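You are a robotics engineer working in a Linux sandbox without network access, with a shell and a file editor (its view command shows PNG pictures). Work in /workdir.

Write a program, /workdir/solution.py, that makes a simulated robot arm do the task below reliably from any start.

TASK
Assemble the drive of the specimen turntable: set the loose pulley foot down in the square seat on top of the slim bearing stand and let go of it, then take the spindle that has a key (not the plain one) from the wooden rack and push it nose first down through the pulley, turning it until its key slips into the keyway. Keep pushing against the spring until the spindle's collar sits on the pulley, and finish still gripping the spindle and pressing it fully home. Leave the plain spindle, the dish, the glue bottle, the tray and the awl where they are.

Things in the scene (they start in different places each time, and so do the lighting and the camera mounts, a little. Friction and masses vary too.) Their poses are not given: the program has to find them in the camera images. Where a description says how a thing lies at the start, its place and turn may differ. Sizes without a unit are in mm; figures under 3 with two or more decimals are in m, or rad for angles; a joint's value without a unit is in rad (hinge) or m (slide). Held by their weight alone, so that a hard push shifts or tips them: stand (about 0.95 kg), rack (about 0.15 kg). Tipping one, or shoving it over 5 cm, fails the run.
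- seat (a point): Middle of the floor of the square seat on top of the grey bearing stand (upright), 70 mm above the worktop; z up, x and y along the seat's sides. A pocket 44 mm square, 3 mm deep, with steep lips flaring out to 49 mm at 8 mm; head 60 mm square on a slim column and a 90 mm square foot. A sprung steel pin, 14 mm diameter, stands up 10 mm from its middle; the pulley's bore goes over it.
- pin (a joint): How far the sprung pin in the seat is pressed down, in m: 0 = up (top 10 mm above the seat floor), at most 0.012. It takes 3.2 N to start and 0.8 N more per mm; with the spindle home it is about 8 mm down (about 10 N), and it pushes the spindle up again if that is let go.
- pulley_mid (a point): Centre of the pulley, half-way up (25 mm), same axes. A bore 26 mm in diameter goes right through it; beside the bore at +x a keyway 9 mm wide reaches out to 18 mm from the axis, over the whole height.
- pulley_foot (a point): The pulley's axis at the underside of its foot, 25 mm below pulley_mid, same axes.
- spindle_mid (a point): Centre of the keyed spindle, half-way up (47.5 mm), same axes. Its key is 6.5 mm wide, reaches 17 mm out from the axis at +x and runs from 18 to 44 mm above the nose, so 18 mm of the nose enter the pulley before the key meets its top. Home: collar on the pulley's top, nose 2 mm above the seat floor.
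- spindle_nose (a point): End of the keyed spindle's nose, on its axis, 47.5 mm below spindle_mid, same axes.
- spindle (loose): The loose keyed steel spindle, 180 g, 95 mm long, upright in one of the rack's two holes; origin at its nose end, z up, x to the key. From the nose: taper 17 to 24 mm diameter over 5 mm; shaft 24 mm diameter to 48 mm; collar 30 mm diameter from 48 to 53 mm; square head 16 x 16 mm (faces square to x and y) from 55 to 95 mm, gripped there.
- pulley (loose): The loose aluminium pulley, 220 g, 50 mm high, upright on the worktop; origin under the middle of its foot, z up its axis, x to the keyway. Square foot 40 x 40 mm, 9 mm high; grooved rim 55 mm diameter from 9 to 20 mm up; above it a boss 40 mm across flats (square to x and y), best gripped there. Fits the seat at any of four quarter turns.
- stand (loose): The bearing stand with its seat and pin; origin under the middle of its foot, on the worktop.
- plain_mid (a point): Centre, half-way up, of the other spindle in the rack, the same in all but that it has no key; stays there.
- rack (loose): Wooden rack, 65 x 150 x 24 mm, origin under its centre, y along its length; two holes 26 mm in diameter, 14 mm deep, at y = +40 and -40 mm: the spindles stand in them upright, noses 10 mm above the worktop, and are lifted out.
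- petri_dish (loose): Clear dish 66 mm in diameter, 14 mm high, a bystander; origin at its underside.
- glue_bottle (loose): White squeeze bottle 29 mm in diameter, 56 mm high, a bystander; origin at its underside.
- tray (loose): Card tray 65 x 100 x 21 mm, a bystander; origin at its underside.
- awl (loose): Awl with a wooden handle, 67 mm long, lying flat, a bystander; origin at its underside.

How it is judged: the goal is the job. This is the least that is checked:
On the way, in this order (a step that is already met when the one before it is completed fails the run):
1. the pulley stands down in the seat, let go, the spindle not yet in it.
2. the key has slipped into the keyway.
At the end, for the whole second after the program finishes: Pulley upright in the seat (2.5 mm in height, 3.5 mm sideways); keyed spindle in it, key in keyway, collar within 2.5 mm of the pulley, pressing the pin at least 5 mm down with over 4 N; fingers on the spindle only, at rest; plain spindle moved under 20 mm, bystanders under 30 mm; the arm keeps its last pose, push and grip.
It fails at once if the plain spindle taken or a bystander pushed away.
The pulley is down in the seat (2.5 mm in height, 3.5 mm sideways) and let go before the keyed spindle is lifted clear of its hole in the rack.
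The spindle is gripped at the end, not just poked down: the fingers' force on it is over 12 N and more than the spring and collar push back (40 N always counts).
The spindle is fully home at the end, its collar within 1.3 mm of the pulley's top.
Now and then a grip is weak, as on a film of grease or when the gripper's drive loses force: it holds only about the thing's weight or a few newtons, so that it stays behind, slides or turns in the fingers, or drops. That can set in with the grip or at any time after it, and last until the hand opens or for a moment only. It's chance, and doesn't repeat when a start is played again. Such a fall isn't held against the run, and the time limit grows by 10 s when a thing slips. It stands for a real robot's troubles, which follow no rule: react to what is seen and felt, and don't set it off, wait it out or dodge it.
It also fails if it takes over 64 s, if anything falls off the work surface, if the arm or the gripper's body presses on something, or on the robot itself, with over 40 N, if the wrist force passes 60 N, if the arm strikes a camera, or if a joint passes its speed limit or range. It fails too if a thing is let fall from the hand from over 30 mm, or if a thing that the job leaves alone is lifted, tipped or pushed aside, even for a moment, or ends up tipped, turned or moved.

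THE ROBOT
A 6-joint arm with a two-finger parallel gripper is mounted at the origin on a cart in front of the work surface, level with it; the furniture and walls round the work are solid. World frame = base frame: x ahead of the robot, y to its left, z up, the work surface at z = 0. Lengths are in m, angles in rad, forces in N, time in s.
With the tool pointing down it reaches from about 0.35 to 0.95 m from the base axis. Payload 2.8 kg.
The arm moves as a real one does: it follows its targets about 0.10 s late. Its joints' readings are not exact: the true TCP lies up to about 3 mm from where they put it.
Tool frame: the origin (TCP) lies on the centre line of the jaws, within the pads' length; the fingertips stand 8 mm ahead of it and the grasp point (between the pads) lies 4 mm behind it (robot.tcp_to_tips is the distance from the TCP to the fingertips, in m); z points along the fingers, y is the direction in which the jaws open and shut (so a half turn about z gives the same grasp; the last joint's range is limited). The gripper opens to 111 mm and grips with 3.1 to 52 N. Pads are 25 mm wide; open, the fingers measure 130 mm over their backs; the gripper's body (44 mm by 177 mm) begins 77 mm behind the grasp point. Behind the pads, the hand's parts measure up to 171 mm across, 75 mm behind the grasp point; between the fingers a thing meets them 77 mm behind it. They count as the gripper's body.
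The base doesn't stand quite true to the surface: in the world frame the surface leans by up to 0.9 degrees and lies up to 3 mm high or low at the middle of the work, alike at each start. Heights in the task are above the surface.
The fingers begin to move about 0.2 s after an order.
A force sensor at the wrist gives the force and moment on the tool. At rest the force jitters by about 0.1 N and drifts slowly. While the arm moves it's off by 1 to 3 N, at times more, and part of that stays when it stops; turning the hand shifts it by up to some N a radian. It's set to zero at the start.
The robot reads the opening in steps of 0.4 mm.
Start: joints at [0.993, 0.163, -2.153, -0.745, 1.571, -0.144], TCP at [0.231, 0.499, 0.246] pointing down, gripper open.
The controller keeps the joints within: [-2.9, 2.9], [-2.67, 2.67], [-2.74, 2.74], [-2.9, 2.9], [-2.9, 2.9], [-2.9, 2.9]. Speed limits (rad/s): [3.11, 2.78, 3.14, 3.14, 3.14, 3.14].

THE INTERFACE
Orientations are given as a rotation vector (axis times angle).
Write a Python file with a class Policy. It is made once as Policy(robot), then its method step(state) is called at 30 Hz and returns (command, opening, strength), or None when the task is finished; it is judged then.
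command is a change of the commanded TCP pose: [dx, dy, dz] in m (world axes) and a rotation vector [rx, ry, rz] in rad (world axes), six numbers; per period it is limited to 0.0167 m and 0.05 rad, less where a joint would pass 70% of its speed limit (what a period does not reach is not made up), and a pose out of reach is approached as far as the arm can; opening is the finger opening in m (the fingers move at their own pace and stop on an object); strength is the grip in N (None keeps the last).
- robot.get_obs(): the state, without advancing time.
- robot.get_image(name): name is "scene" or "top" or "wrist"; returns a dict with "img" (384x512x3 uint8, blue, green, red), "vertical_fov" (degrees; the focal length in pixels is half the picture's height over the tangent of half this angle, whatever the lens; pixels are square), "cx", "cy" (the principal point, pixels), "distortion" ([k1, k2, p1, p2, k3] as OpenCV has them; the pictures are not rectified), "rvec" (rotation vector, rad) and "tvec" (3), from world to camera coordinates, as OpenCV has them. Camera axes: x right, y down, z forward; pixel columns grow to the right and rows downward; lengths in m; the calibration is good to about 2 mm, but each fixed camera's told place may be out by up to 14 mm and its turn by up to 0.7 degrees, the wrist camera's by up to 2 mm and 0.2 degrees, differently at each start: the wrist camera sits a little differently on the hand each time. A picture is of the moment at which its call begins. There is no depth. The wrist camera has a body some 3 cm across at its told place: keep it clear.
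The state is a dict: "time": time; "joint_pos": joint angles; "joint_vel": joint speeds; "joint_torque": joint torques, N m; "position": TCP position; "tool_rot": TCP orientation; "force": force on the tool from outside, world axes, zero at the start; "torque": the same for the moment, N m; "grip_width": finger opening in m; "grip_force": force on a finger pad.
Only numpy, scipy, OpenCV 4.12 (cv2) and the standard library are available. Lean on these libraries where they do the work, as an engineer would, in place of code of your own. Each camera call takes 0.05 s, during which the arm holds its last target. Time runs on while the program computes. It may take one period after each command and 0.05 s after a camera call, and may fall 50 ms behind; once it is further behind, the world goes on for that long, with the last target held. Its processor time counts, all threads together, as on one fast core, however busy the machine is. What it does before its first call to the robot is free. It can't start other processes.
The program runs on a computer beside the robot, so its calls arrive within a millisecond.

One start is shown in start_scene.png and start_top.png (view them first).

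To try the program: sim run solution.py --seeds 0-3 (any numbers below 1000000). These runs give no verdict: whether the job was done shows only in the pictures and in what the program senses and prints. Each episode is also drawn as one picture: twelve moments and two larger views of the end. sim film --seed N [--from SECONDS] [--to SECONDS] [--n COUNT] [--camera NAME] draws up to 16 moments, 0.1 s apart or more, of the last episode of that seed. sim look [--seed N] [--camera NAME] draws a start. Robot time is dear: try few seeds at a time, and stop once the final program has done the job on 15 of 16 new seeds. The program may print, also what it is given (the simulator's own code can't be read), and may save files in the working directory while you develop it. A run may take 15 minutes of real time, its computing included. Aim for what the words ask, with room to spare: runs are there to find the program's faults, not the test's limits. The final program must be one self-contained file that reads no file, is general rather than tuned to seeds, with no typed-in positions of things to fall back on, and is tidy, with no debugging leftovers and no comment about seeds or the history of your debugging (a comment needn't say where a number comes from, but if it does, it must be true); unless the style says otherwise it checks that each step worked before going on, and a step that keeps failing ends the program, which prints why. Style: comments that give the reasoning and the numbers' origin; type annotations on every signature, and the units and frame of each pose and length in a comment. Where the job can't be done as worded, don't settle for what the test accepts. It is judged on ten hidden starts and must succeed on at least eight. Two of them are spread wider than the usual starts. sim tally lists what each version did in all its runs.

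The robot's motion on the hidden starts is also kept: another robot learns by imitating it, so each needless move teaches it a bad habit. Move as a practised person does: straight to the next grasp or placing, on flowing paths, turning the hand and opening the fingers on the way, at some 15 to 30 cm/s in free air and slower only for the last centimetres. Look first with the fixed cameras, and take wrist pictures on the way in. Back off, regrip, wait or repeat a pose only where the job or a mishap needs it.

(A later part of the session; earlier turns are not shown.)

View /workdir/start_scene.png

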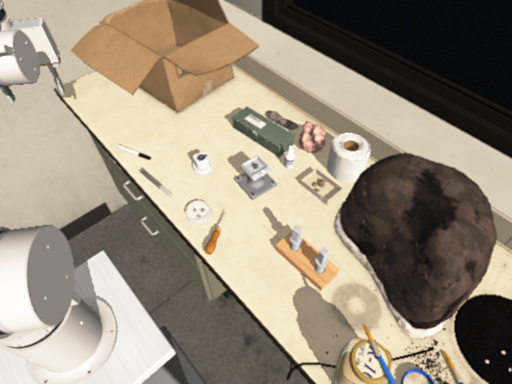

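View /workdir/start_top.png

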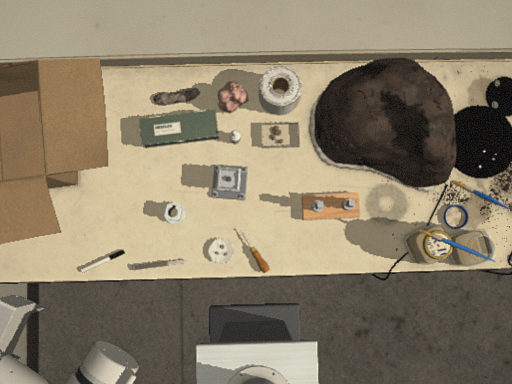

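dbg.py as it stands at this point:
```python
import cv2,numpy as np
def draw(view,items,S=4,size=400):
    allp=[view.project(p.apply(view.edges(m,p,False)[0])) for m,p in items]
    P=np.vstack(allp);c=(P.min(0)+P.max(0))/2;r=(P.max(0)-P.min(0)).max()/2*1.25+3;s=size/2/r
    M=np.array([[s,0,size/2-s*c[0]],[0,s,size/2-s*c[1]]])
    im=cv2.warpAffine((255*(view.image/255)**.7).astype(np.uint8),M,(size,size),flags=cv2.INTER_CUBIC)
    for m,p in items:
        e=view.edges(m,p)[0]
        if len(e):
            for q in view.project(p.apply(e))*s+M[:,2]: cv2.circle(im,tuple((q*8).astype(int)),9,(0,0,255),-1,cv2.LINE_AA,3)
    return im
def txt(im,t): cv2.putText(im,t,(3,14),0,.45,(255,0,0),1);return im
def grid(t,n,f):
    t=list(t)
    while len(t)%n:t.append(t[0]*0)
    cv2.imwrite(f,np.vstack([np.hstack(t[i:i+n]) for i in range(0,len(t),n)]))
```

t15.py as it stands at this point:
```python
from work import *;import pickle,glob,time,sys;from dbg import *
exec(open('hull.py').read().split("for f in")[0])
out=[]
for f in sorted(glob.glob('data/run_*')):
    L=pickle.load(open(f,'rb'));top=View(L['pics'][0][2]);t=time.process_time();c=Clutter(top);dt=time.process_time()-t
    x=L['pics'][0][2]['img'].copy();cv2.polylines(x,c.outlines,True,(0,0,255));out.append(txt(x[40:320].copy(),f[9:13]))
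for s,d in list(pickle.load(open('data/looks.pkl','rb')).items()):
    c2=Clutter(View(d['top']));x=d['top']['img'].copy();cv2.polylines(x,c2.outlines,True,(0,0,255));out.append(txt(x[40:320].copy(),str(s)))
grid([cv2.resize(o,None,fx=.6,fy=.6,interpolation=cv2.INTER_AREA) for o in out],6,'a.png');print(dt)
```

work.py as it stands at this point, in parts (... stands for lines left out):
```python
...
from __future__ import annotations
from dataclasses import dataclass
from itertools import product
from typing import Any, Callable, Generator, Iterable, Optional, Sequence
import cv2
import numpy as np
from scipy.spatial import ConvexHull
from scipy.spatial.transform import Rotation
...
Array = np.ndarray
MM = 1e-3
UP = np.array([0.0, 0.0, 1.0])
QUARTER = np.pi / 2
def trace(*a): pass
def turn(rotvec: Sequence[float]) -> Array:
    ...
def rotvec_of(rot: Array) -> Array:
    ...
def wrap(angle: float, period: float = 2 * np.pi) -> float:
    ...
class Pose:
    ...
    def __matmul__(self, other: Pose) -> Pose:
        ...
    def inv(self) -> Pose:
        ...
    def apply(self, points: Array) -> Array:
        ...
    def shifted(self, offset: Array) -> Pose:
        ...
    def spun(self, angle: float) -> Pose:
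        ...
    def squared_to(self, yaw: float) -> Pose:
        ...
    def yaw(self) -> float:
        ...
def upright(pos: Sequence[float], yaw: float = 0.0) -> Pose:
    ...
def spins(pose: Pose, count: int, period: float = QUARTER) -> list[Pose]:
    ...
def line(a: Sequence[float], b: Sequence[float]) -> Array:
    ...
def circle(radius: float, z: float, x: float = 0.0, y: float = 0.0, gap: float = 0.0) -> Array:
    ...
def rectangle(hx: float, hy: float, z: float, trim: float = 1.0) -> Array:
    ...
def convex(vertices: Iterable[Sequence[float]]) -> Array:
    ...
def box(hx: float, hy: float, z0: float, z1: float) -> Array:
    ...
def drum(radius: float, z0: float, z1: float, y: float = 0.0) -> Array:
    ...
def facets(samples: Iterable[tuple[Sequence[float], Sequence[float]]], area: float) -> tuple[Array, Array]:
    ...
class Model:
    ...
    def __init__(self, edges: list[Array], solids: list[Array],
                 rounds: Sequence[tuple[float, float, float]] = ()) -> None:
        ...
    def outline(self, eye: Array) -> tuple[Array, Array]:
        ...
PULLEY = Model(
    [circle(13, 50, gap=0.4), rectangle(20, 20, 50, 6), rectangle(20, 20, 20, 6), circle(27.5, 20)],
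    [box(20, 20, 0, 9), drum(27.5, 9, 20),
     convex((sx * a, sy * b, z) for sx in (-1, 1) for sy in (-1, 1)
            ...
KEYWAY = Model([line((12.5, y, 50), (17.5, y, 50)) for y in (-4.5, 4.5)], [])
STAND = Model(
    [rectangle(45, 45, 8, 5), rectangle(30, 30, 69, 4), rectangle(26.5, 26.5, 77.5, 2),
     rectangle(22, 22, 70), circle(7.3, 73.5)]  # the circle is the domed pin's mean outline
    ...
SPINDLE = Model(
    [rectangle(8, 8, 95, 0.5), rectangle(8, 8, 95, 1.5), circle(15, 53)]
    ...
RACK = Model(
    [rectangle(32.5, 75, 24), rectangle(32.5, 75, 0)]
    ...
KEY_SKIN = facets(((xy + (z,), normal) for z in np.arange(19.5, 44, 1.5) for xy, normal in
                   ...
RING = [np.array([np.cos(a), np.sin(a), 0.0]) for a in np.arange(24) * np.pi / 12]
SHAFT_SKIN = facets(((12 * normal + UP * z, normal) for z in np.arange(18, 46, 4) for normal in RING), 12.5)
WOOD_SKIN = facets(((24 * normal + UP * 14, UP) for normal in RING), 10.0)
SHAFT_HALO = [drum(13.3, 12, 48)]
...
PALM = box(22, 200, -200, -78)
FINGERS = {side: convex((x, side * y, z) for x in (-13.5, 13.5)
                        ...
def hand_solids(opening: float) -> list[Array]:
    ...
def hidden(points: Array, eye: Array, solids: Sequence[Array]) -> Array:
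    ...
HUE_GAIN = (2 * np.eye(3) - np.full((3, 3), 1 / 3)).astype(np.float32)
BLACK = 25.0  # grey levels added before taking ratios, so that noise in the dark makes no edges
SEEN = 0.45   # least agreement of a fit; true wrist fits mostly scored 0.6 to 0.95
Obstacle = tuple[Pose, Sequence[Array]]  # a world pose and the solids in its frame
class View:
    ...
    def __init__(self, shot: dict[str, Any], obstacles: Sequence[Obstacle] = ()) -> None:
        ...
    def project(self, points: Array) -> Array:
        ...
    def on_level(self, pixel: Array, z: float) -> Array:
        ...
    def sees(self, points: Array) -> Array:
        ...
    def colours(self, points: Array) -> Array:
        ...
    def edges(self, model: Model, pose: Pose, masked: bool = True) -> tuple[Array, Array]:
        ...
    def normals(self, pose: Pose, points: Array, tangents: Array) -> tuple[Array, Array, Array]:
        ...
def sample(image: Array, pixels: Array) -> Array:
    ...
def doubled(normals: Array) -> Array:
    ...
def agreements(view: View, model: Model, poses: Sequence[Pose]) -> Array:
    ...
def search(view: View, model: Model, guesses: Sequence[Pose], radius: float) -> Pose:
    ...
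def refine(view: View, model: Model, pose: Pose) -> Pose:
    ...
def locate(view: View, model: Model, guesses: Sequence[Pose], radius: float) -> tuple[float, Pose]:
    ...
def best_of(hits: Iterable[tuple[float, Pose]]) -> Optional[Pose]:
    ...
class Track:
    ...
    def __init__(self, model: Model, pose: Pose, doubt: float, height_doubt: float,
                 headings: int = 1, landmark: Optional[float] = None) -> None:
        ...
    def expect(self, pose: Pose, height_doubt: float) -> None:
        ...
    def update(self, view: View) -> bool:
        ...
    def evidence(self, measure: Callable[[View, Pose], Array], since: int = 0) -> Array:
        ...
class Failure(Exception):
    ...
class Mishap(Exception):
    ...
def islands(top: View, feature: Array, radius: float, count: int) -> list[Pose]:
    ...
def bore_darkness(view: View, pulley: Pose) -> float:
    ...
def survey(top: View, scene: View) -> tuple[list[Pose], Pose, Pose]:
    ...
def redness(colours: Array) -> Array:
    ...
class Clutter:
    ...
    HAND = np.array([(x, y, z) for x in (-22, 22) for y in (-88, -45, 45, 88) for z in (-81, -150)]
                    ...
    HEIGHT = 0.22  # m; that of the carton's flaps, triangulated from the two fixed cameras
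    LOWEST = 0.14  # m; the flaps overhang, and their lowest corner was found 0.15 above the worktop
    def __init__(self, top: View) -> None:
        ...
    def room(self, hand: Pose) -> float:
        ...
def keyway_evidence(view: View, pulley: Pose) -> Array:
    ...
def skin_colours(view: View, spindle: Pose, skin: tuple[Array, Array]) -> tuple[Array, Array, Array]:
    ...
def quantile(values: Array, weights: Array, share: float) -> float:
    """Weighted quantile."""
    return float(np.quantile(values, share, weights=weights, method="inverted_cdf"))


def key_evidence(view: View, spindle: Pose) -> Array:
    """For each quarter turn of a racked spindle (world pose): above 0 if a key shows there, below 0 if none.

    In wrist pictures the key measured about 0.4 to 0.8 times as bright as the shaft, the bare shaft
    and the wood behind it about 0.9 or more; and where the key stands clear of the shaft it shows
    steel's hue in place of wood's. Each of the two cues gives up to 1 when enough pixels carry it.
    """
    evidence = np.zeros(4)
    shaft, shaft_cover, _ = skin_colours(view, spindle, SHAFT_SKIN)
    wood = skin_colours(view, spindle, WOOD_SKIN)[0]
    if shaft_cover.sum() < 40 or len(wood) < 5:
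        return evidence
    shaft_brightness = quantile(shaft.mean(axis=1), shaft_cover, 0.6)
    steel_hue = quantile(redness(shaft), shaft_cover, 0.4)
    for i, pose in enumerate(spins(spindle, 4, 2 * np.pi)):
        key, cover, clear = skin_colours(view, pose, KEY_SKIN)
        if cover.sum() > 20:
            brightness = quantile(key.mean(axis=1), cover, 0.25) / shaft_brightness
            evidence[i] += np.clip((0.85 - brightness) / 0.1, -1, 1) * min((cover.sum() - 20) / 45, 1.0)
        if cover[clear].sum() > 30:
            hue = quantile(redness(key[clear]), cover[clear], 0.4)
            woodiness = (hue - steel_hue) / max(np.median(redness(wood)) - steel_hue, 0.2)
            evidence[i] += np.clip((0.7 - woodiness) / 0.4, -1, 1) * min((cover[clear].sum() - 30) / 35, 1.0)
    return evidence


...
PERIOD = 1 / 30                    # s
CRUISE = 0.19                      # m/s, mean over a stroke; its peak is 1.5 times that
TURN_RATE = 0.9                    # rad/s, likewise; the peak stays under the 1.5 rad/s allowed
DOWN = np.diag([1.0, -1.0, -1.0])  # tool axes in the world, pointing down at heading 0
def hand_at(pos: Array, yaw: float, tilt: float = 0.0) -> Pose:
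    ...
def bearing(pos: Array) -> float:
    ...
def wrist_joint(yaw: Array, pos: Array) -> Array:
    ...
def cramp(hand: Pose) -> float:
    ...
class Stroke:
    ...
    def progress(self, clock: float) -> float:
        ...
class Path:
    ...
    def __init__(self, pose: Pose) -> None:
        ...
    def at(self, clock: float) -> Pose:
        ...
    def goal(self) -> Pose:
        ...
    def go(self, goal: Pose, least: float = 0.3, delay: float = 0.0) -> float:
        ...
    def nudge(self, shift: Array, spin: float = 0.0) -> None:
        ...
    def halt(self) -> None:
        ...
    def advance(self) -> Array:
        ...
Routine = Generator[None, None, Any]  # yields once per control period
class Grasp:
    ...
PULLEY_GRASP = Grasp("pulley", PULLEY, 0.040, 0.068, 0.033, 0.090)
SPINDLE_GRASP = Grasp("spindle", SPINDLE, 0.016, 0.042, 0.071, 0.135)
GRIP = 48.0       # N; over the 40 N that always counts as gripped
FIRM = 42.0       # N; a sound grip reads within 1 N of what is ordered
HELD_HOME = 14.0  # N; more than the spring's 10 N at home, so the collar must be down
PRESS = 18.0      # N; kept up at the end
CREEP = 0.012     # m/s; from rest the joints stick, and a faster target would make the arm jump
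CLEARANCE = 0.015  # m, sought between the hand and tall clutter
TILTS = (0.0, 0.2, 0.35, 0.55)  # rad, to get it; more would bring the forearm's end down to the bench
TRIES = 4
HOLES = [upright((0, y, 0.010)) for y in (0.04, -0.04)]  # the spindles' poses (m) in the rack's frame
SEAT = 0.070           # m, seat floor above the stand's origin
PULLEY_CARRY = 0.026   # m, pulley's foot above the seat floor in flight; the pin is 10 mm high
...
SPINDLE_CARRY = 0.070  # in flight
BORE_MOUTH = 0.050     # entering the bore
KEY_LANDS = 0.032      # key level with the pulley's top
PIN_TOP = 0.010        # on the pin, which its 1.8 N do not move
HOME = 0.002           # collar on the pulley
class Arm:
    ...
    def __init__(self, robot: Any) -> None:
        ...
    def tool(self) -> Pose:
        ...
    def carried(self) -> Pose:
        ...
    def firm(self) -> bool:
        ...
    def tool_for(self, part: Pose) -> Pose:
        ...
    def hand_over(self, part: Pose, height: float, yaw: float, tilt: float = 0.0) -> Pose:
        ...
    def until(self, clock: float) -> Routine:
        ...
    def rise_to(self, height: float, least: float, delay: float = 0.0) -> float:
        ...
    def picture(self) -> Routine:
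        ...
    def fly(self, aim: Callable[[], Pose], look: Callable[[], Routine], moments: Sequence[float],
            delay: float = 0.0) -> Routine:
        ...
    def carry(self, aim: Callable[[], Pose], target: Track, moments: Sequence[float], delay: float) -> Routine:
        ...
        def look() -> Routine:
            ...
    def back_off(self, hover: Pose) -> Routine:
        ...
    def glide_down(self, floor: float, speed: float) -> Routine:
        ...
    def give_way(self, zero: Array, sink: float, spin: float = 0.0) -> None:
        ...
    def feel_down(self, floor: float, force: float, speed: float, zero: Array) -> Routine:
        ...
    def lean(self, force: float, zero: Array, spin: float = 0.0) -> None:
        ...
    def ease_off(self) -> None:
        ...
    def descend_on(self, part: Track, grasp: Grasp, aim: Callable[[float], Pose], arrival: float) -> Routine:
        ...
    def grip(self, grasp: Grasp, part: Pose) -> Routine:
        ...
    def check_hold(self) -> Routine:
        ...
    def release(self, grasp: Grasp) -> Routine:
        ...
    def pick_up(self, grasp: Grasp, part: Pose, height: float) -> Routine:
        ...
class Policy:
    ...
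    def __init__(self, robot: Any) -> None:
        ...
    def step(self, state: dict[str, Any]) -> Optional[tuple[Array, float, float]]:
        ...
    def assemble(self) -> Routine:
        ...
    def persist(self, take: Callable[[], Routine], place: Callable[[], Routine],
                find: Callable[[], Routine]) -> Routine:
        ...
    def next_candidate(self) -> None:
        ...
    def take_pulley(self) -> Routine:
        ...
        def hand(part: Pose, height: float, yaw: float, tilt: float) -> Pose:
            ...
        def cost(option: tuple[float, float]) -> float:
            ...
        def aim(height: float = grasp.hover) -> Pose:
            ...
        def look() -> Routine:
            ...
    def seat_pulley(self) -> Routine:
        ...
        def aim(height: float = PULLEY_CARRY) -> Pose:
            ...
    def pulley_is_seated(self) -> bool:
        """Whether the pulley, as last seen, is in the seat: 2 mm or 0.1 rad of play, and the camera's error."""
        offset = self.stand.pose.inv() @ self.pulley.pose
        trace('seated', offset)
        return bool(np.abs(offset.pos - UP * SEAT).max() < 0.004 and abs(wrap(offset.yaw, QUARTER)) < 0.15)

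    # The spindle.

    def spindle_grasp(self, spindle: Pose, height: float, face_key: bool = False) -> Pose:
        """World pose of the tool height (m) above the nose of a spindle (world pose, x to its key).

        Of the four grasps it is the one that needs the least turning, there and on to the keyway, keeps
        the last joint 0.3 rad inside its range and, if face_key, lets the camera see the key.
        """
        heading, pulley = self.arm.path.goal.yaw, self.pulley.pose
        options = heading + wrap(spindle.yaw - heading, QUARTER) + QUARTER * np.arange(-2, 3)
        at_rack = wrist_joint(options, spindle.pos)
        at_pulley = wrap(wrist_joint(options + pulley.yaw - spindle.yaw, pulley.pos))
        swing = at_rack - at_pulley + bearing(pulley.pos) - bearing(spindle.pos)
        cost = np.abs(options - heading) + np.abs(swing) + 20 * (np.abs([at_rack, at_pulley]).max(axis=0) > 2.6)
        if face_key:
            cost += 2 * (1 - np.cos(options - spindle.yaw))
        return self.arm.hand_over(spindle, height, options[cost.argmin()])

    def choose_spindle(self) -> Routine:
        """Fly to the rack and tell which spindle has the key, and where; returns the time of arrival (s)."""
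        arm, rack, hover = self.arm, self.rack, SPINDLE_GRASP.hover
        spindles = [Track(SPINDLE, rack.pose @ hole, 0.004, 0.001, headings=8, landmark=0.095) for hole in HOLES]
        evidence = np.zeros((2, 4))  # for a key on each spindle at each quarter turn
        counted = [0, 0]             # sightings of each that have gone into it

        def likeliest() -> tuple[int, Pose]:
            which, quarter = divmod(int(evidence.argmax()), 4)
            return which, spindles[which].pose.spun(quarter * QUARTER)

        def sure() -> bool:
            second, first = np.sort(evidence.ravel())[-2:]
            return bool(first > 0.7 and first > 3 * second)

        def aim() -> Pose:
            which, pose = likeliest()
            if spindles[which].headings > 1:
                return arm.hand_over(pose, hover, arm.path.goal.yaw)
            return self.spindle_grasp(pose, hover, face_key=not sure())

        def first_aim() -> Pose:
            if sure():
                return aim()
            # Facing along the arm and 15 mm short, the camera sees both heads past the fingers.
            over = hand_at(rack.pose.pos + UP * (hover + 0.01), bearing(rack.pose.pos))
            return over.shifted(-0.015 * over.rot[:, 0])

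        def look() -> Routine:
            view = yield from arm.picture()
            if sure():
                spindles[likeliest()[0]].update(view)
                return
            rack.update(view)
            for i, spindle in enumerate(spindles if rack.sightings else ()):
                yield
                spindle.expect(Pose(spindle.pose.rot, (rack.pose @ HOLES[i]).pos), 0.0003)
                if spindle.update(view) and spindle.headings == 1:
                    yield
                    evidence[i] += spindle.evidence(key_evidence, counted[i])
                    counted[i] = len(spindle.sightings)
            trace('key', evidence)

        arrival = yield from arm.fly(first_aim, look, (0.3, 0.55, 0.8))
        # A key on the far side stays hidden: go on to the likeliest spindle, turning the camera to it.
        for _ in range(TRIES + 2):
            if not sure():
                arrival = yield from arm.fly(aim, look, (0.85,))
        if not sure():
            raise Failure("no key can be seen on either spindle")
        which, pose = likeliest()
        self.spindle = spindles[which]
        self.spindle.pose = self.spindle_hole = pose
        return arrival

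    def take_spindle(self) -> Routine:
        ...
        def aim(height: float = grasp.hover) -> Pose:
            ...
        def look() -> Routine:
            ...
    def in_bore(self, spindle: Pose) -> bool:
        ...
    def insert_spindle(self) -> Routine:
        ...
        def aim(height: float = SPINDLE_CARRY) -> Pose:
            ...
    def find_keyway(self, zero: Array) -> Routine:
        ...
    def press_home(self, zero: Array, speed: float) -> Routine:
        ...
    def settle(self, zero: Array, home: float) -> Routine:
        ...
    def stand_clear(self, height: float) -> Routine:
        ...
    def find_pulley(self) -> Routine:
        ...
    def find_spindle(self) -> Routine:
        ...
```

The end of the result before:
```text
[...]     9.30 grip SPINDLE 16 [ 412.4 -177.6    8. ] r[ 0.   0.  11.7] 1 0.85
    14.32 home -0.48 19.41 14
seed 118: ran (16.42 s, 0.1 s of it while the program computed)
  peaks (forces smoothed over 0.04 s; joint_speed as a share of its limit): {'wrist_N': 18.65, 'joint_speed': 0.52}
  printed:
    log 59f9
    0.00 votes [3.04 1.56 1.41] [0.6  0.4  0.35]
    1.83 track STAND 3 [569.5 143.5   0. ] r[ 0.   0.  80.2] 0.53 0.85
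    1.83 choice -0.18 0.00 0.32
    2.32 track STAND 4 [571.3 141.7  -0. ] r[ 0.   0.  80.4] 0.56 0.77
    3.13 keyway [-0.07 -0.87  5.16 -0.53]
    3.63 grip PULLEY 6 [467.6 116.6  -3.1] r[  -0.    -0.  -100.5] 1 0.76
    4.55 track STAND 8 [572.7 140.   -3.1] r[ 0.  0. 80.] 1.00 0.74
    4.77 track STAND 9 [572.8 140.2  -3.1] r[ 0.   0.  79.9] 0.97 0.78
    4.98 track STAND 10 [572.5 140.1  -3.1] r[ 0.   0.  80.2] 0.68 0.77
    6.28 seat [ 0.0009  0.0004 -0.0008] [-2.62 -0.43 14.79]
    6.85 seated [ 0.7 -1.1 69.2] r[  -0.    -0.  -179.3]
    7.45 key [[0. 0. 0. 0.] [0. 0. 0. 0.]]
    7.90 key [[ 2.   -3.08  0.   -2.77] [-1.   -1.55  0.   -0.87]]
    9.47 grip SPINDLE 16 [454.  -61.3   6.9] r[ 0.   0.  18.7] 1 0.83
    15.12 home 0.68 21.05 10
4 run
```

```bash
cd /workdir && sed -n '/log 2faf/,/seed 106/p' o1.txt | grep "SPINDLE\|key\|RACK"; cat show2.py; python show2.py 2faf:12,2faf:13,2faf:14,2faf:15,2faf:16,2faf:17,2faf:18,2faf:20
```

View /workdir/a.png

```text
    2.58 keyway [-1.24 -1.28 -1.03  6.75]
    7.54 track RACK 12 [ 397.  -283.    -1.9] r[0. 0. 7.] 1.00 0.90
    7.62 track SPINDLE 12 [ 393.3 -243.2    8.1] r[ 0.   0.  19.8] 1.00 0.78
    7.69 track SPINDLE 12 [ 402.9 -321.2    8.1] r[ 0.   0.  65.1] 1.00 0.74
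    7.72 key [[-1.21 -1.    0.    0.  ] [ 0.17 -1.   -1.72  0.  ]]
    7.86 track RACK 13 [ 396.9 -283.8   -1.9] r[0. 0. 7.] 1.00 0.90
    7.94 track SPINDLE 13 [ 392.9 -244.4    7.7] r[ 0.   0.  21.2] 1.00 0.79
    8.01 track SPINDLE 13 [ 402.3 -322.5    7.7] r[  0.    0.  -25.1] 1.00 0.76
    8.04 key [[-1.92 -1.5   0.    0.  ] [ 0.54 -2.   -3.12  0.  ]]
    8.14 track RACK 14 [ 396.7 -284.    -2.3] r[0.  0.  6.9] 1.00 0.88
    8.22 track SPINDLE 14 [ 392.9 -245.     7.3] r[ 0.   0.  19.9] 1.00 0.78
    8.29 track SPINDLE 14 [ 402.3 -323.7    7.3] r[  0.   0. -28.] 1.00 0.79
    8.32 key [[-2.65 -1.5   0.   -0.79] [ 0.42 -2.68 -3.12  0.  ]]
    9.99 track RACK 15 [ 398.9 -285.1   -2.7] r[0.  0.  6.9] 1.00 0.90
    10.07 track SPINDLE 15 [ 394.5 -245.7    7. ] r[ 0.   0.  21.4] 1.00 0.83
    10.14 track SPINDLE 15 [ 404.2 -324.8    7. ] r[  0.    0.  -28.3] 1.00 0.79
    10.18 key [[-2.65 -1.5   0.   -0.79] [ 0.24 -3.53 -3.64  0.  ]]
    10.97 track RACK 16 [ 398.9 -284.9   -3. ] r[0.  0.  6.9] 1.00 0.90
    11.06 track SPINDLE 16 [ 394.6 -245.7    6.9] r[ 0.   0.  21.7] 1.00 0.84
    11.12 track SPINDLE 16 [ 404.4 -324.7    6.9] r[  0.    0.  -28.7] 1.00 0.84
    11.16 key [[-2.65 -1.5   0.   -0.79] [-0.   -4.39 -4.21  0.  ]]
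    11.96 track RACK 17 [ 398.1 -285.1   -3.1] r[0.  0.  6.9] 0.99 0.90
    12.04 track SPINDLE 17 [ 393.9 -245.8    6.6] r[ 0.   0.  20.3] 1.00 0.76
    12.11 track SPINDLE 17 [ 403.6 -325.1    6.6] r[  0.    0.  -29.6] 1.00 0.77
    12.14 key [[-3.9  -1.5   0.   -1.99] [ 0.78 -5.39 -4.31  0.  ]]
    14.68 track SPINDLE 18 [ 404.3 -324.9    6.6] r[  0.    0.  -28.1] 1.00 0.82
    15.53 grip SPINDLE 19 [ 404.9 -325.     6.6] r[  0.    0.  -28.1] 1 0.87
    15.88 hold SPINDLE 20 [ 404.2 -324.8   14.5] r[  0.    0.  -28.2] 0.87 0.81
    16.79 hold SPINDLE 21 [ 405.9 -309.4  141.3] r[ -0.2  -0.4 -40.8] 0.87 0.87
    17.77 hold SPINDLE 22 [ 422.2 -193.   138.3] r[-1.000e-01  2.000e-01 -1.061e+02] 0.87 0.84
    18.52 hold SPINDLE 23 [ 436.6 -109.5  138.7] r[  -0.2    0.  -153. ] 0.87 0.83
import sys,pickle;from work import *;import work as W;from dbg import *
out=[]
for a in sys.argv[1:]:
    r,idx=a.split(':');L=pickle.load(open(f'data/run_{r}.pkl','rb'));idx=eval(f'[{idx}]')
    for tag,m,j,R,p,s in L['fits']:
        if j in idx and not(tag=='hold' and m=='PULLEY'):
            n,st,im=L['pics'][j];v=View(im,[(Pose(turn(st['tool_rot']),st['position']),hand_solids(st['grip_width']))])
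            out.append(txt(draw(v,[(getattr(W,m),Pose(R,p))]),f'{r} {j} {m} {s:.2f}'))
grid(out,4,'a.png')
Traceback (most recent call last):
  File "/workdir/show2.py", line 4, in <module>
    r,idx=a.split(':');L=pickle.load(open(f'data/run_{r}.pkl','rb'));idx=eval(f'[{idx}]')
    ^^^^^
ValueError: too many values to unpack (expected 2)
```

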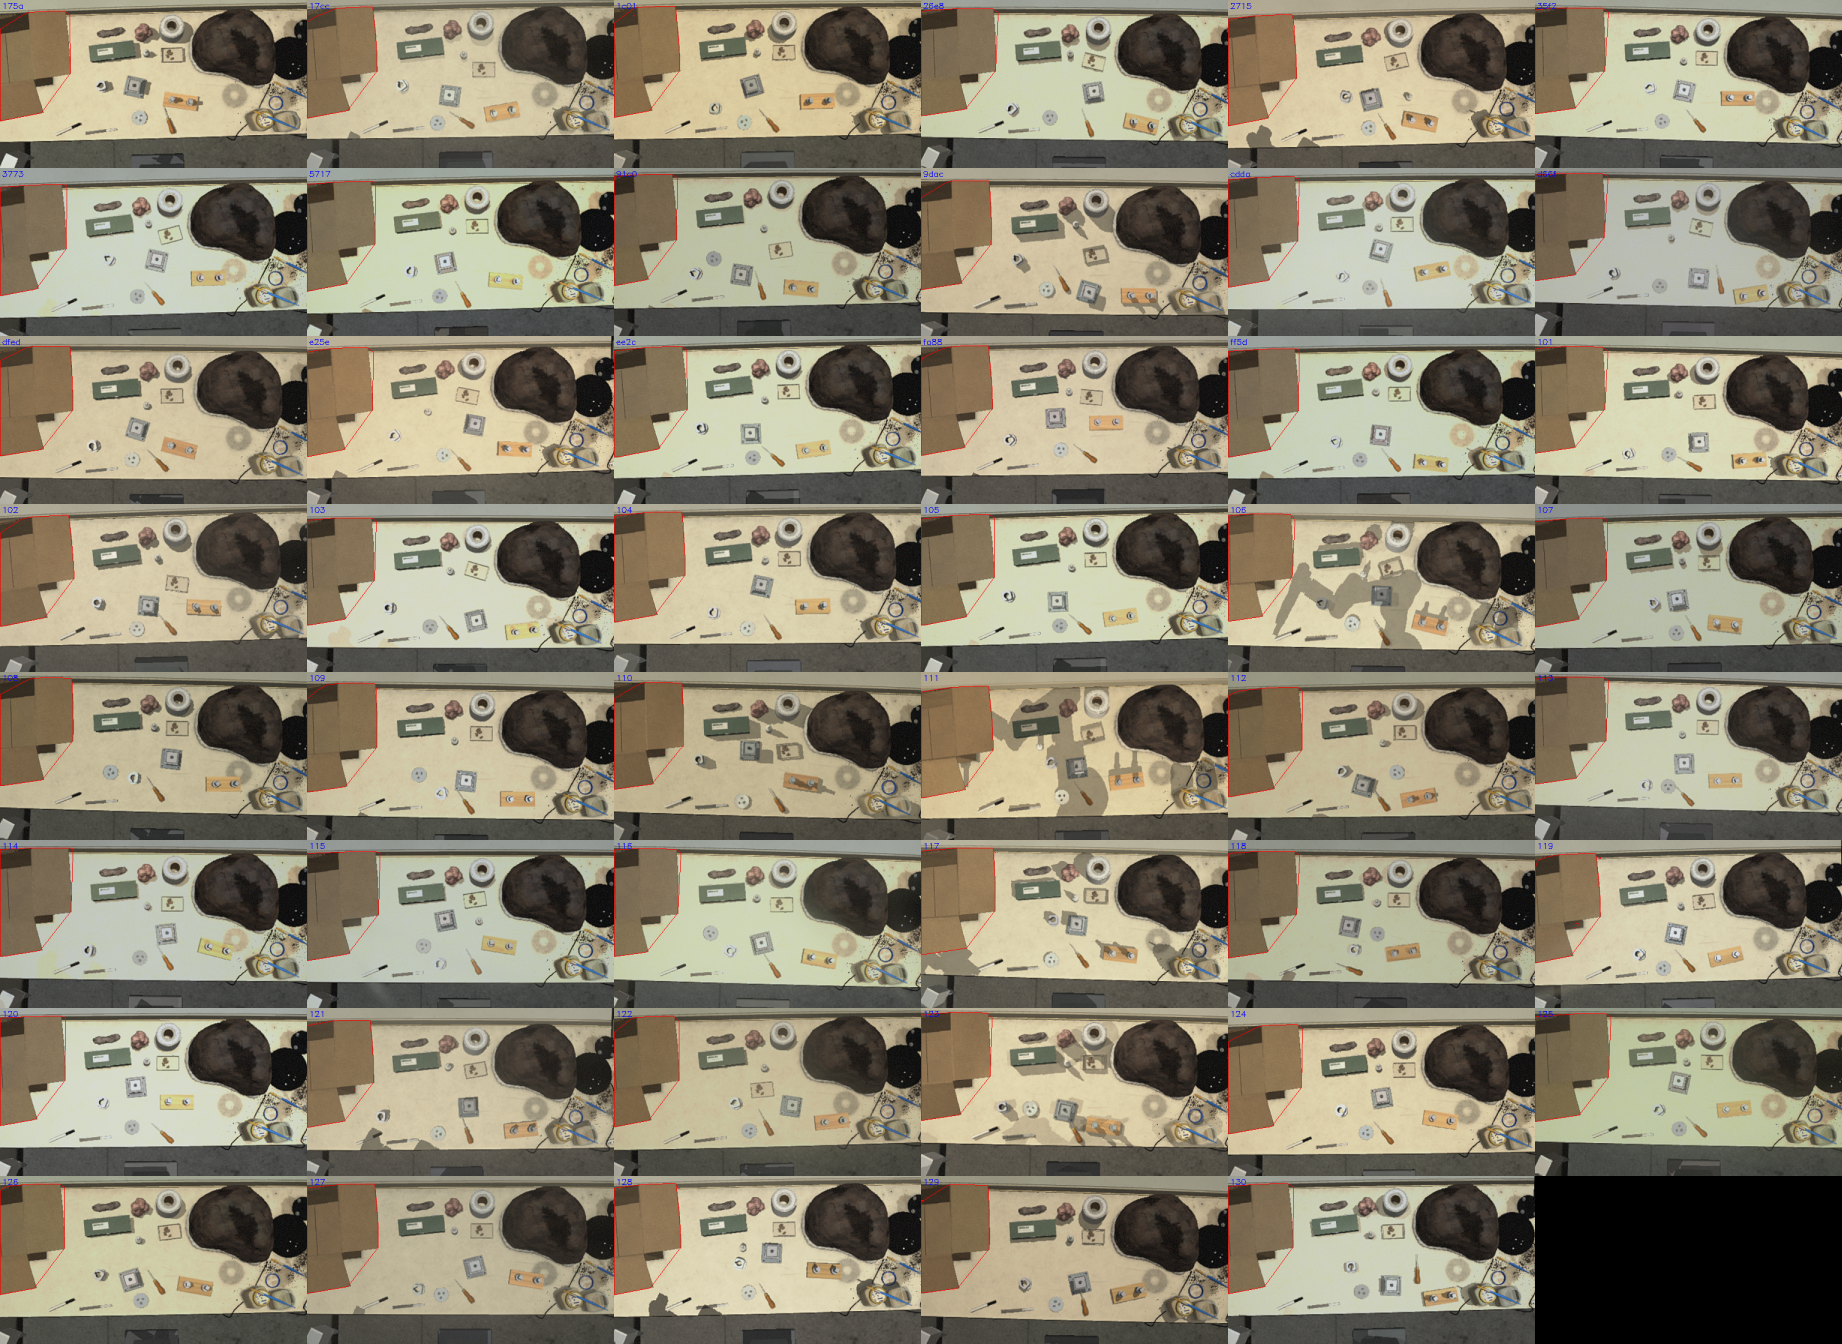

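```bash
cd /workdir && cat > show3.py <<'E'
import sys,pickle;from work import *;import work as W;from dbg import *
out=[]
for a in sys.argv[1:]:
    r,idx=a.split(':');L=pickle.load(open(f'data/run_{r}.pkl','rb'));idx=eval(f'[{idx}]')
    for tag,m,j,R,p,s in L['fits']:
        if j in idx and m=='SPINDLE':
            n,st,im=L['pics'][j];v=View(im);P=v.project(Pose(R,p).apply(np.array([[0,0,.01],[0,0,.095]])));c=P.mean(0);k=360/max(90,np.linalg.norm(P[0]-P[1])+50)
            x=cv2.warpAffine(im['img'],np.array([[k,0,180-k*c[0]],[0,k,180-k*c[1]]]),(360,360),flags=cv2.INTER_CUBIC)
            out.append(txt((255*(x/255)**.7).astype(np.uint8),f'{r} {j} {p[1]:.3f}'))
grid(out,5,'a.png')
E
python show3.py 2faf:12,13,14,15,16,17,18,20,21
```

View /workdir/a.png

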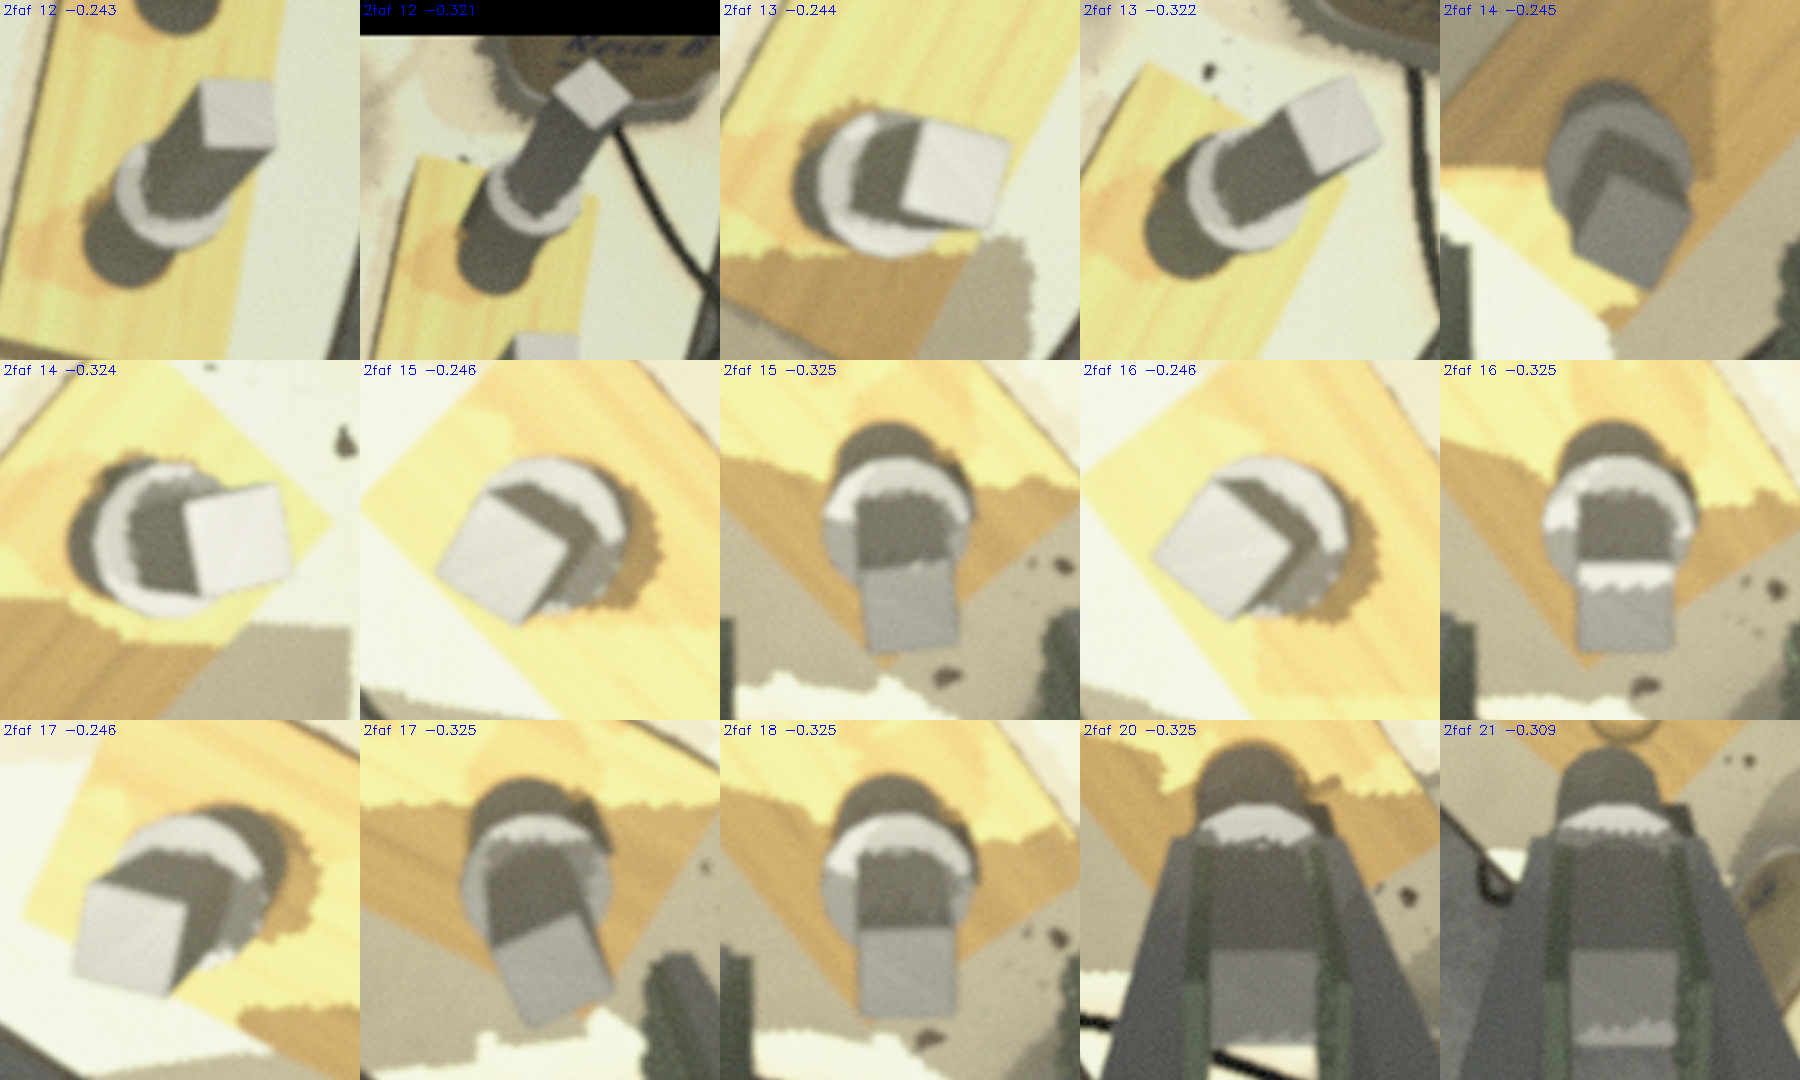

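```bash
cd /workdir && cat > t19.py <<'E'
from work import *;import pickle,glob
def cases():
  for f in sorted(glob.glob('data/run_*')):
    L=pickle.load(open(f,'rb'));F=[x for x in L['fits'] if x[1]=='SPINDLE']
    G=[x for x in F if x[0]=='grip']
    if not G: continue
    true=Pose(G[0][3],G[0][4])
    for tag,m,j,R,p,s in F:
        if tag=='track' and j<G[0][2] and s>SEEN:
            n,st,im=L['pics'][j];v=View(im,[(Pose(turn(st['tool_rot']),st['position']),hand_solids(st['grip_width']))])
            keyed=np.linalg.norm(p-true.pos)<.02;pose=Pose(R,p)
            if not v.sees(pose.apply(UP[None]*.095))[0]: continue
            yield f[9:13],j,keyed,v,(pose.squared_to(true.yaw) if keyed else pose)
if __name__=='__main__':
  rows=[]
  for r,j,keyed,view,spindle in cases():
    shaft, sc, _ = skin_colours(view, spindle, SHAFT_SKIN);wood = skin_colours(view, spindle, WOOD_SKIN)[0]
    if sc.sum()<40 or len(wood)<5: continue
    sb=quantile(shaft.mean(axis=1), sc, 0.6);sh=quantile(redness(shaft), sc, 0.4)
    for i,pose in enumerate(spins(spindle,4,2*np.pi)):
        key,cover,clear=skin_colours(view,pose,KEY_SKIN)
        b=quantile(key.mean(axis=1),cover,.25)/sb if cover.sum()>5 else np.nan
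        w=(quantile(redness(key[clear]),cover[clear],.4)-sh)/max(np.median(redness(wood))-sh,.2) if cover[clear].sum()>3 else np.nan
        cb=quantile(key[clear].mean(axis=1),cover[clear],.4)/sb if cover[clear].sum()>3 else np.nan
        rows.append((keyed and i==0,b,cover.sum(),w,cover[clear].sum(),cb))
        if keyed and i==0 and cover.sum()>5: print(r,j,np.round(rows[-1][1:],2))
  R=np.array(rows,float);im=np.full((620,1800,3),255,np.uint8)
  for k,(a,c,lo,hi) in enumerate([(1,2,.3,1.8),(3,4,-.5,1.6),(5,4,.3,3)]):
    for t in np.arange(np.ceil(lo*5)/5,hi,.2): y=int(600-(t-lo)/(hi-lo)*590);cv2.line(im,(k*600,y),(k*600+590,y),(220,)*3);cv2.putText(im,f'{t:.1f}',(k*600,y),0,.4,0)
    for t in range(0,200,20): cv2.putText(im,str(t),(k*600+20+t*3,615),0,.4,0)
    for r in R[np.argsort(R[:,0])]:
        if np.isfinite(r[a]): cv2.circle(im,(int(k*600+20+min(r[c],190)*3),int(600-(np.clip(r[a],lo,hi)-lo)/(hi-lo)*590)),3,(0,0,255) if r[0] else (255,120,0),-1)
  cv2.imwrite('a.png',im)
E
python t19.py
```

View /workdir/a.png

```text
175a 13 [  0.39 115.6    0.6   31.33   1.01]
175a 14 [ 0.45 91.03  0.63 29.54  1.09]
175a 15 [ 0.46 61.    0.67 22.86  0.89]
17cc 13 [  0.53 108.67   0.55  53.78   0.94]
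17cc 14 [ 0.61 76.76  0.54 37.04  0.82]
17cc 15 [ 0.54 62.22  0.52 22.1   0.74]
1c01 13 [ 0.77 74.92  0.76 22.84  1.47]
1c01 14 [ 0.73 61.04  0.69 21.69  1.25]
26e8 13 [  0.72 114.55    nan   1.46    nan]
26e8 14 [ 0.76 76.82  0.81 16.17  1.22]
26e8 15 [ 0.85 38.9   0.46 38.9   0.9 ]
2faf 12 [ 0.84 50.45  0.61 50.45  1.03]
2faf 13 [ 0.84 50.41  0.5  50.41  1.11]
2faf 14 [ 0.9  30.19  0.62 30.19  1.02]
2faf 15 [ 0.92 34.95  0.55 34.95  1.12]
2faf 16 [ 1.   32.08  0.55 32.08  1.22]
2faf 17 [ 0.78 48.27  0.44 48.27  0.97]
2faf 18 [ 0.98 38.13  0.55 38.13  1.09]
35f2 13 [ 0.34 94.93  0.33 63.48  0.74]
35f2 14 [ 0.44 71.93  0.66 39.58  1.  ]
35f2 15 [ 0.46 62.38  0.63 22.32  0.73]
3773 13 [  0.63 107.35   0.66  52.51   1.11]
3773 14 [ 0.67 99.52  0.66 28.21  1.14]
3773 15 [ 0.68 67.52  0.6  21.63  1.  ]
3773 16 [ 0.69 61.77  0.72 21.89  1.08]
388d 13 [  0.44 108.56   0.59  55.28   0.83]
388d 14 [ 0.5  76.14  0.82 31.72  1.14]
388d 15 [ 0.46 59.33  0.83 23.51  0.99]
5717 14 [ 0.37 71.16  0.72 22.79  1.06]
5717 15 [ 0.38 60.87  0.8  21.83  1.12]
59f9 13 [ 0.56 98.58  0.79  6.54  1.3 ]
59f9 14 [ 0.51 78.06  0.68 23.77  1.04]
59f9 15 [ 0.55 57.5   0.61 20.62  0.9 ]
91c0 13 [  0.43 106.8    0.86  23.98   1.51]
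91c0 14 [ 0.53 62.27  0.64 18.74  1.02]
91c0 15 [ 0.5  60.99  0.72 21.83  1.07]
9601 13 [ 0.54 66.03  0.25 66.03  0.68]
9601 14 [ 0.66 49.65  0.39 49.65  0.78]
9601 15 [ 0.68 59.81  0.51 24.56  0.83]
9dac 12 [  0.46 109.34   0.92   8.14   1.34]
9dac 13 [ 0.62 67.64  0.9  16.44  1.14]
9dac 14 [ 0.58 65.81  0.78 24.35  1.09]
9dac 15 [ 0.57 55.34  0.67 23.01  0.91]
afdb 14 [ 0.64 49.51  0.66 26.92  1.22]
afdb 15 [ 0.74 39.08  0.6  39.08  1.09]
afdb 16 [ 0.82 40.93  0.61 40.93  1.06]
cdda 16 [  0.57 101.79    nan   0.      nan]
cdda 17 [  0.68 104.62   0.93  10.34   1.42]
cdda 18 [ 0.73 56.08  0.47 37.8   0.85]
cdda 19 [ 0.72 36.75  0.3  36.75  0.77]
d66f 13 [  0.4  110.02   1.03   4.89   1.69]
d66f 14 [ 0.45 53.22  0.84 22.17  0.98]
d66f 15 [ 0.86 41.63  0.57 41.63  0.88]
dfed 12 [ 3.800e-01  6.862e+01 -3.000e-02  6.862e+01  4.500e-01]
dfed 13 [ 0.4  70.75  0.21 42.26  0.48]
dfed 14 [ 0.55 36.38  0.4  36.38  0.59]
e25e 14 [ 0.46 79.09  0.18 45.69  0.55]
e25e 15 [ 0.57 36.66  0.29 36.66  0.58]
ee2c 14 [ 0.73 73.47  0.94 39.91  1.69]
ee2c 15 [ 0.72 38.66  0.69 38.66  1.01]
fa88 11 [  0.44 109.63    nan   0.      nan]
fa88 12 [ 0.47 85.64  0.62 10.46  0.78]
fa88 13 [ 0.46 72.73  0.59 22.63  0.72]
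fa88 14 [ 0.5  57.9   0.54 22.65  0.71]
ff5d 13 [  0.41 118.61    nan   0.      nan]
ff5d 14 [ 0.46 88.44  0.95 11.98  1.24]
ff5d 15 [ 0.55 63.44  0.64 21.85  0.92]
```

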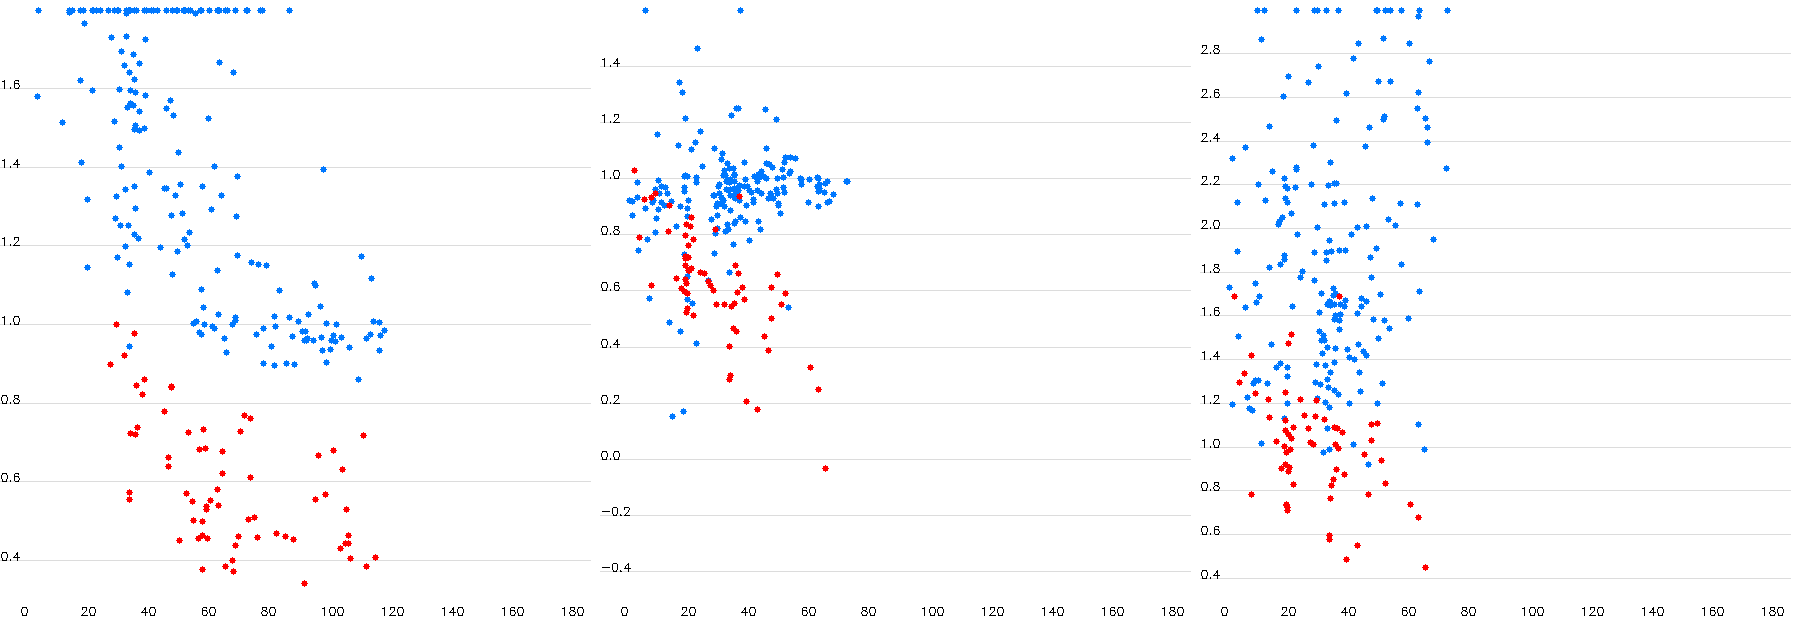

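```bash
cd /workdir && python - <<'E'
s=open('work.py').read()
s=s.replace('''    In wrist pictures the key measured about 0.4 to 0.8 times as bright as the shaft, the bare shaft
    and the wood behind it about 0.9 or more; and where the key stands clear of the shaft it shows
    steel's hue in place of wood's. Each of the two cues gives up to 1 when enough pixels carry it.''','''    In wrist pictures the key measured 0.35 to 0.8 times as bright as the shaft behind it, and the bare
    shaft about 0.9 or more. Against the wood it measured up to 1.0, and the wood mostly over 1.1; there
    it also shows steel's hue in place of wood's. Each cue gives up to 1 when enough pixels carry it.''')
s=s.replace('''            evidence[i] += np.clip((0.85 - brightness) / 0.1, -1, 1) * min((cover.sum() - 20) / 45, 1.0)
''','''            limit = 0.83 + 0.2 * np.average(clear, weights=cover)
            evidence[i] += np.clip((limit - brightness) / 0.12, -1, 1) * min((cover.sum() - 20) / 45, 1.0)
''')
s=s.replace("np.clip((0.7 - woodiness) / 0.4, -1, 1) * min((cover[clear].sum() - 30) / 35, 1.0)","np.clip((0.75 - woodiness) / 0.3, -1, 1) * min((cover[clear].sum() - 30) / 35, 1.0)")
s=s.replace("height: float, face_key: bool = False) -> Pose:","height: float, face_key: float = 0.0) -> Pose:")
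s=s.replace('''there and on to the keyway, keeps
        the last joint 0.3 rad inside its range and, if face_key, lets the camera see the key.''','''there and on to the keyway, and
        keeps the last joint 0.3 rad inside its range. face_key is how much more turning (rad) it is
        worth to have the camera face the key.''')
s=s.replace('''        cost = np.abs(options - heading) + np.abs(swing) + 20 * (np.abs([at_rack, at_pulley]).max(axis=0) > 2.6)
        if face_key:
            cost += 2 * (1 - np.cos(options - spindle.yaw))
''','''        cost = (np.abs(options - heading) + np.abs(swing) + face_key * (1 - np.cos(options - spindle.yaw))
                + 100 * (np.abs(at_rack) > 2.6) + 20 * (np.abs(at_pulley) > 2.6))
''')
s=s.replace("return self.spindle_grasp(pose, hover, face_key=not sure())","return self.spindle_grasp(pose, hover, 0.0 if sure() else face_key)")
s=s.replace('''        for _ in range(TRIES + 2):
            if not sure():
''','''        # At first only if that is little out of the way.
        for face_key in (2.0, *[30.0] * TRIES):
            if not sure():
''')
s=s.replace("        counted = [0, 0]             # sightings of each that have gone into it\n","        counted = [0, 0]             # sightings of each that have gone into it\n        face_key = 0.0\n")
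open('work.py','w').write(s)
E
cat > t20.py <<'E'
from t19 import *
from itertools import groupby
np.set_printoptions(precision=1,suppress=True,linewidth=200)
for r,g in groupby(cases(),lambda c:c[0]):
    E=np.zeros((2,4));ref=None;o=[]
    for j,h in groupby(g,lambda c:c[1]):
        for _,_,keyed,v,p in h:
            if not keyed: ref=ref or p;p=p.squared_to(ref.yaw)
            E[0 if keyed else 1]+=key_evidence(v,p)
        o.append(f'{j}: {E[0,0]:.2f}/{E.ravel()[1:].max():.2f}')
    print(r,*o,sep='  ')
E
python t20.py
```

```text
175a  12: 0.00/0.00  13: 1.02/0.00  14: 2.02/0.00  15: 2.93/0.00
17cc  12: 0.00/0.00  13: 1.45/0.00  14: 2.59/0.00  15: 3.53/0.00
1c01  13: 1.00/0.00  14: 1.91/0.00
26e8  13: 0.96/0.00  14: 1.89/0.00  15: 2.56/0.00
2faf  12: 0.94/0.00  13: 2.10/0.00  14: 2.33/0.00  15: 2.73/0.00  16: 2.83/0.00  17: 3.98/0.00  18: 4.31/0.00
35f2  12: 0.00/0.00  13: 1.96/0.00  14: 3.04/0.00  15: 3.98/0.00
3773  13: 1.20/0.00  14: 2.20/0.00  15: 3.20/0.00  16: 4.13/0.00
388d  13: 1.38/0.00  14: 2.37/0.00  15: 3.24/0.00
5717  14: 1.00/0.00  15: 1.91/0.00
59f9  13: 1.00/0.00  14: 2.00/0.00  15: 2.83/0.00
91c0  13: 1.00/0.00  14: 1.94/0.00  15: 2.85/0.00
9601  13: 2.00/0.00  14: 3.22/0.00  15: 4.11/0.00
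9dac  12: 1.00/0.00  13: 2.00/0.00  14: 3.00/0.00  15: 3.79/0.00
afdb  13: 0.00/0.00  14: 0.66/0.00  15: 1.21/0.00  16: 1.82/0.00
cdda  16: 1.00/0.00  17: 2.00/0.00  18: 3.01/0.00  19: 3.58/0.00
d66f  12: 0.00/0.15  13: 1.00/0.00  14: 1.74/0.00  15: 2.42/0.00
dfed  11: 0.00/0.00  12: 2.00/0.00  13: 3.35/0.00  14: 3.90/0.00
e25e  13: 0.00/0.00  14: 1.45/0.00  15: 2.01/0.00
ee2c  13: 0.00/0.00  14: 0.82/0.00  15: 1.29/0.00
fa88  11: 1.00/0.00  12: 2.00/0.00  13: 3.00/0.00  14: 3.84/0.00
ff5d  13: 1.00/0.00  14: 2.00/0.00  15: 2.97/0.00
```

```bash
cd /workdir && python mkfault.py f1.py yawS && python mkfault.py f2.py weakS && (sim run f1.py --seeds 123; sim run f2.py --seeds 111) > o1.txt; grep -v "drawn\|hold \|track [PRS][UAP]" o1.txt
```

```text
seed 123: ran (16.88 s, 0.12 s of it while the program computed)
  peaks (forces smoothed over 0.04 s; joint_speed as a share of its limit): {'wrist_N': 21.66, 'joint_speed': 0.5}
  printed:
    log abe1
    0.00 votes [3.32 1.56 1.41] [0.69 0.37 0.36]
    1.07 choice 0.21 0.20 0.59
    2.52 keyway [-0.9  -0.98 -1.18  7.3 ]
    3.02 grip PULLEY 6 [490.1 317.4  -1.7] r[  0.   0. -79.] 1 0.86
    4.13 track STAND 8 [479.7  42.9  -1.7] r[ 0.   0.  79.1] 0.40 0.78
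    4.48 track STAND 9 [479.5  43.4  -1.7] r[ 0.   0.  79.3] 0.96 0.73
    4.80 track STAND 10 [478.7  42.1  -1.5] r[ 0.   0.  79.3] 0.56 0.74
    6.00 seat [-0.0003  0.0004 -0.0001] [-2.1   0.85 13.93]
    6.57 seated [ 0.3  0.  69.9] r[  0.    0.  179.3]
    7.07 key [[0.  0.  0.  0. ] [0.  0.  1.  0.3]]
    8.62 grip SPINDLE 16 [417.6 -87.7   7.5] r[0.  0.  2.9] 1 0.75
    9.75 slide False [0 0] 0.49
    11.57 FAULT yawS
    12.60 bore [0.0004 0.0003 0.0319] [-1.49  0.2   7.34]
    15.58 home 0.11 21.37 10
1 run
seed 111: ran (18.72 s, 0.12 s of it while the program computed)
  peaks (forces smoothed over 0.04 s; joint_speed as a share of its limit): {'wrist_N': 24.97, 'joint_speed': 0.37}
  printed:
    Gripping again: the spindle is not home in a firm grip
    log 967b
    0.00 votes [2.82 1.47 1.41] [0.54 0.39 0.37]
    2.06 choice 0.68 0.00 0.78
    2.61 track STAND 4 [537.7  16.5  -0. ] r[0.  0.  5.6] 0.78 0.74
    3.46 keyway [-0.78  4.74 -0.34 -0.54]
    3.96 grip PULLEY 6 [561.2 121.8  -3.6] r[  0.    0.  127.7] 1 0.82
    6.44 seat [ 0.0005 -0.0001  0.0025] [-3.83 -1.4   9.58]
    7.01 seated [ 1.6 -0.4 72. ] r[ 0.   0.  89.3]
    7.58 key [[-1.92 -1.   -1.55  0.  ] [ 0.    0.    0.    0.  ]]
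    7.92 key [[-3.63 -1.64 -1.55  0.  ] [ 1.   -1.62  0.   -1.76]]
    9.32 grip SPINDLE 16 [ 473.8 -245.4    6.5] r[ 0.   0.  47.5] 1 0.81
    10.19 FAULT weakS
    14.59 onpin 0.77 [539.1  17.9  78.3] r[ 0.   0.  95.4]
    15.14 grip SPINDLE 23 [539.1  17.5  78.3] r[ 0.   0.  96.8] 1 0.77
    17.43 home -0.15 24.03 23
1 run
```

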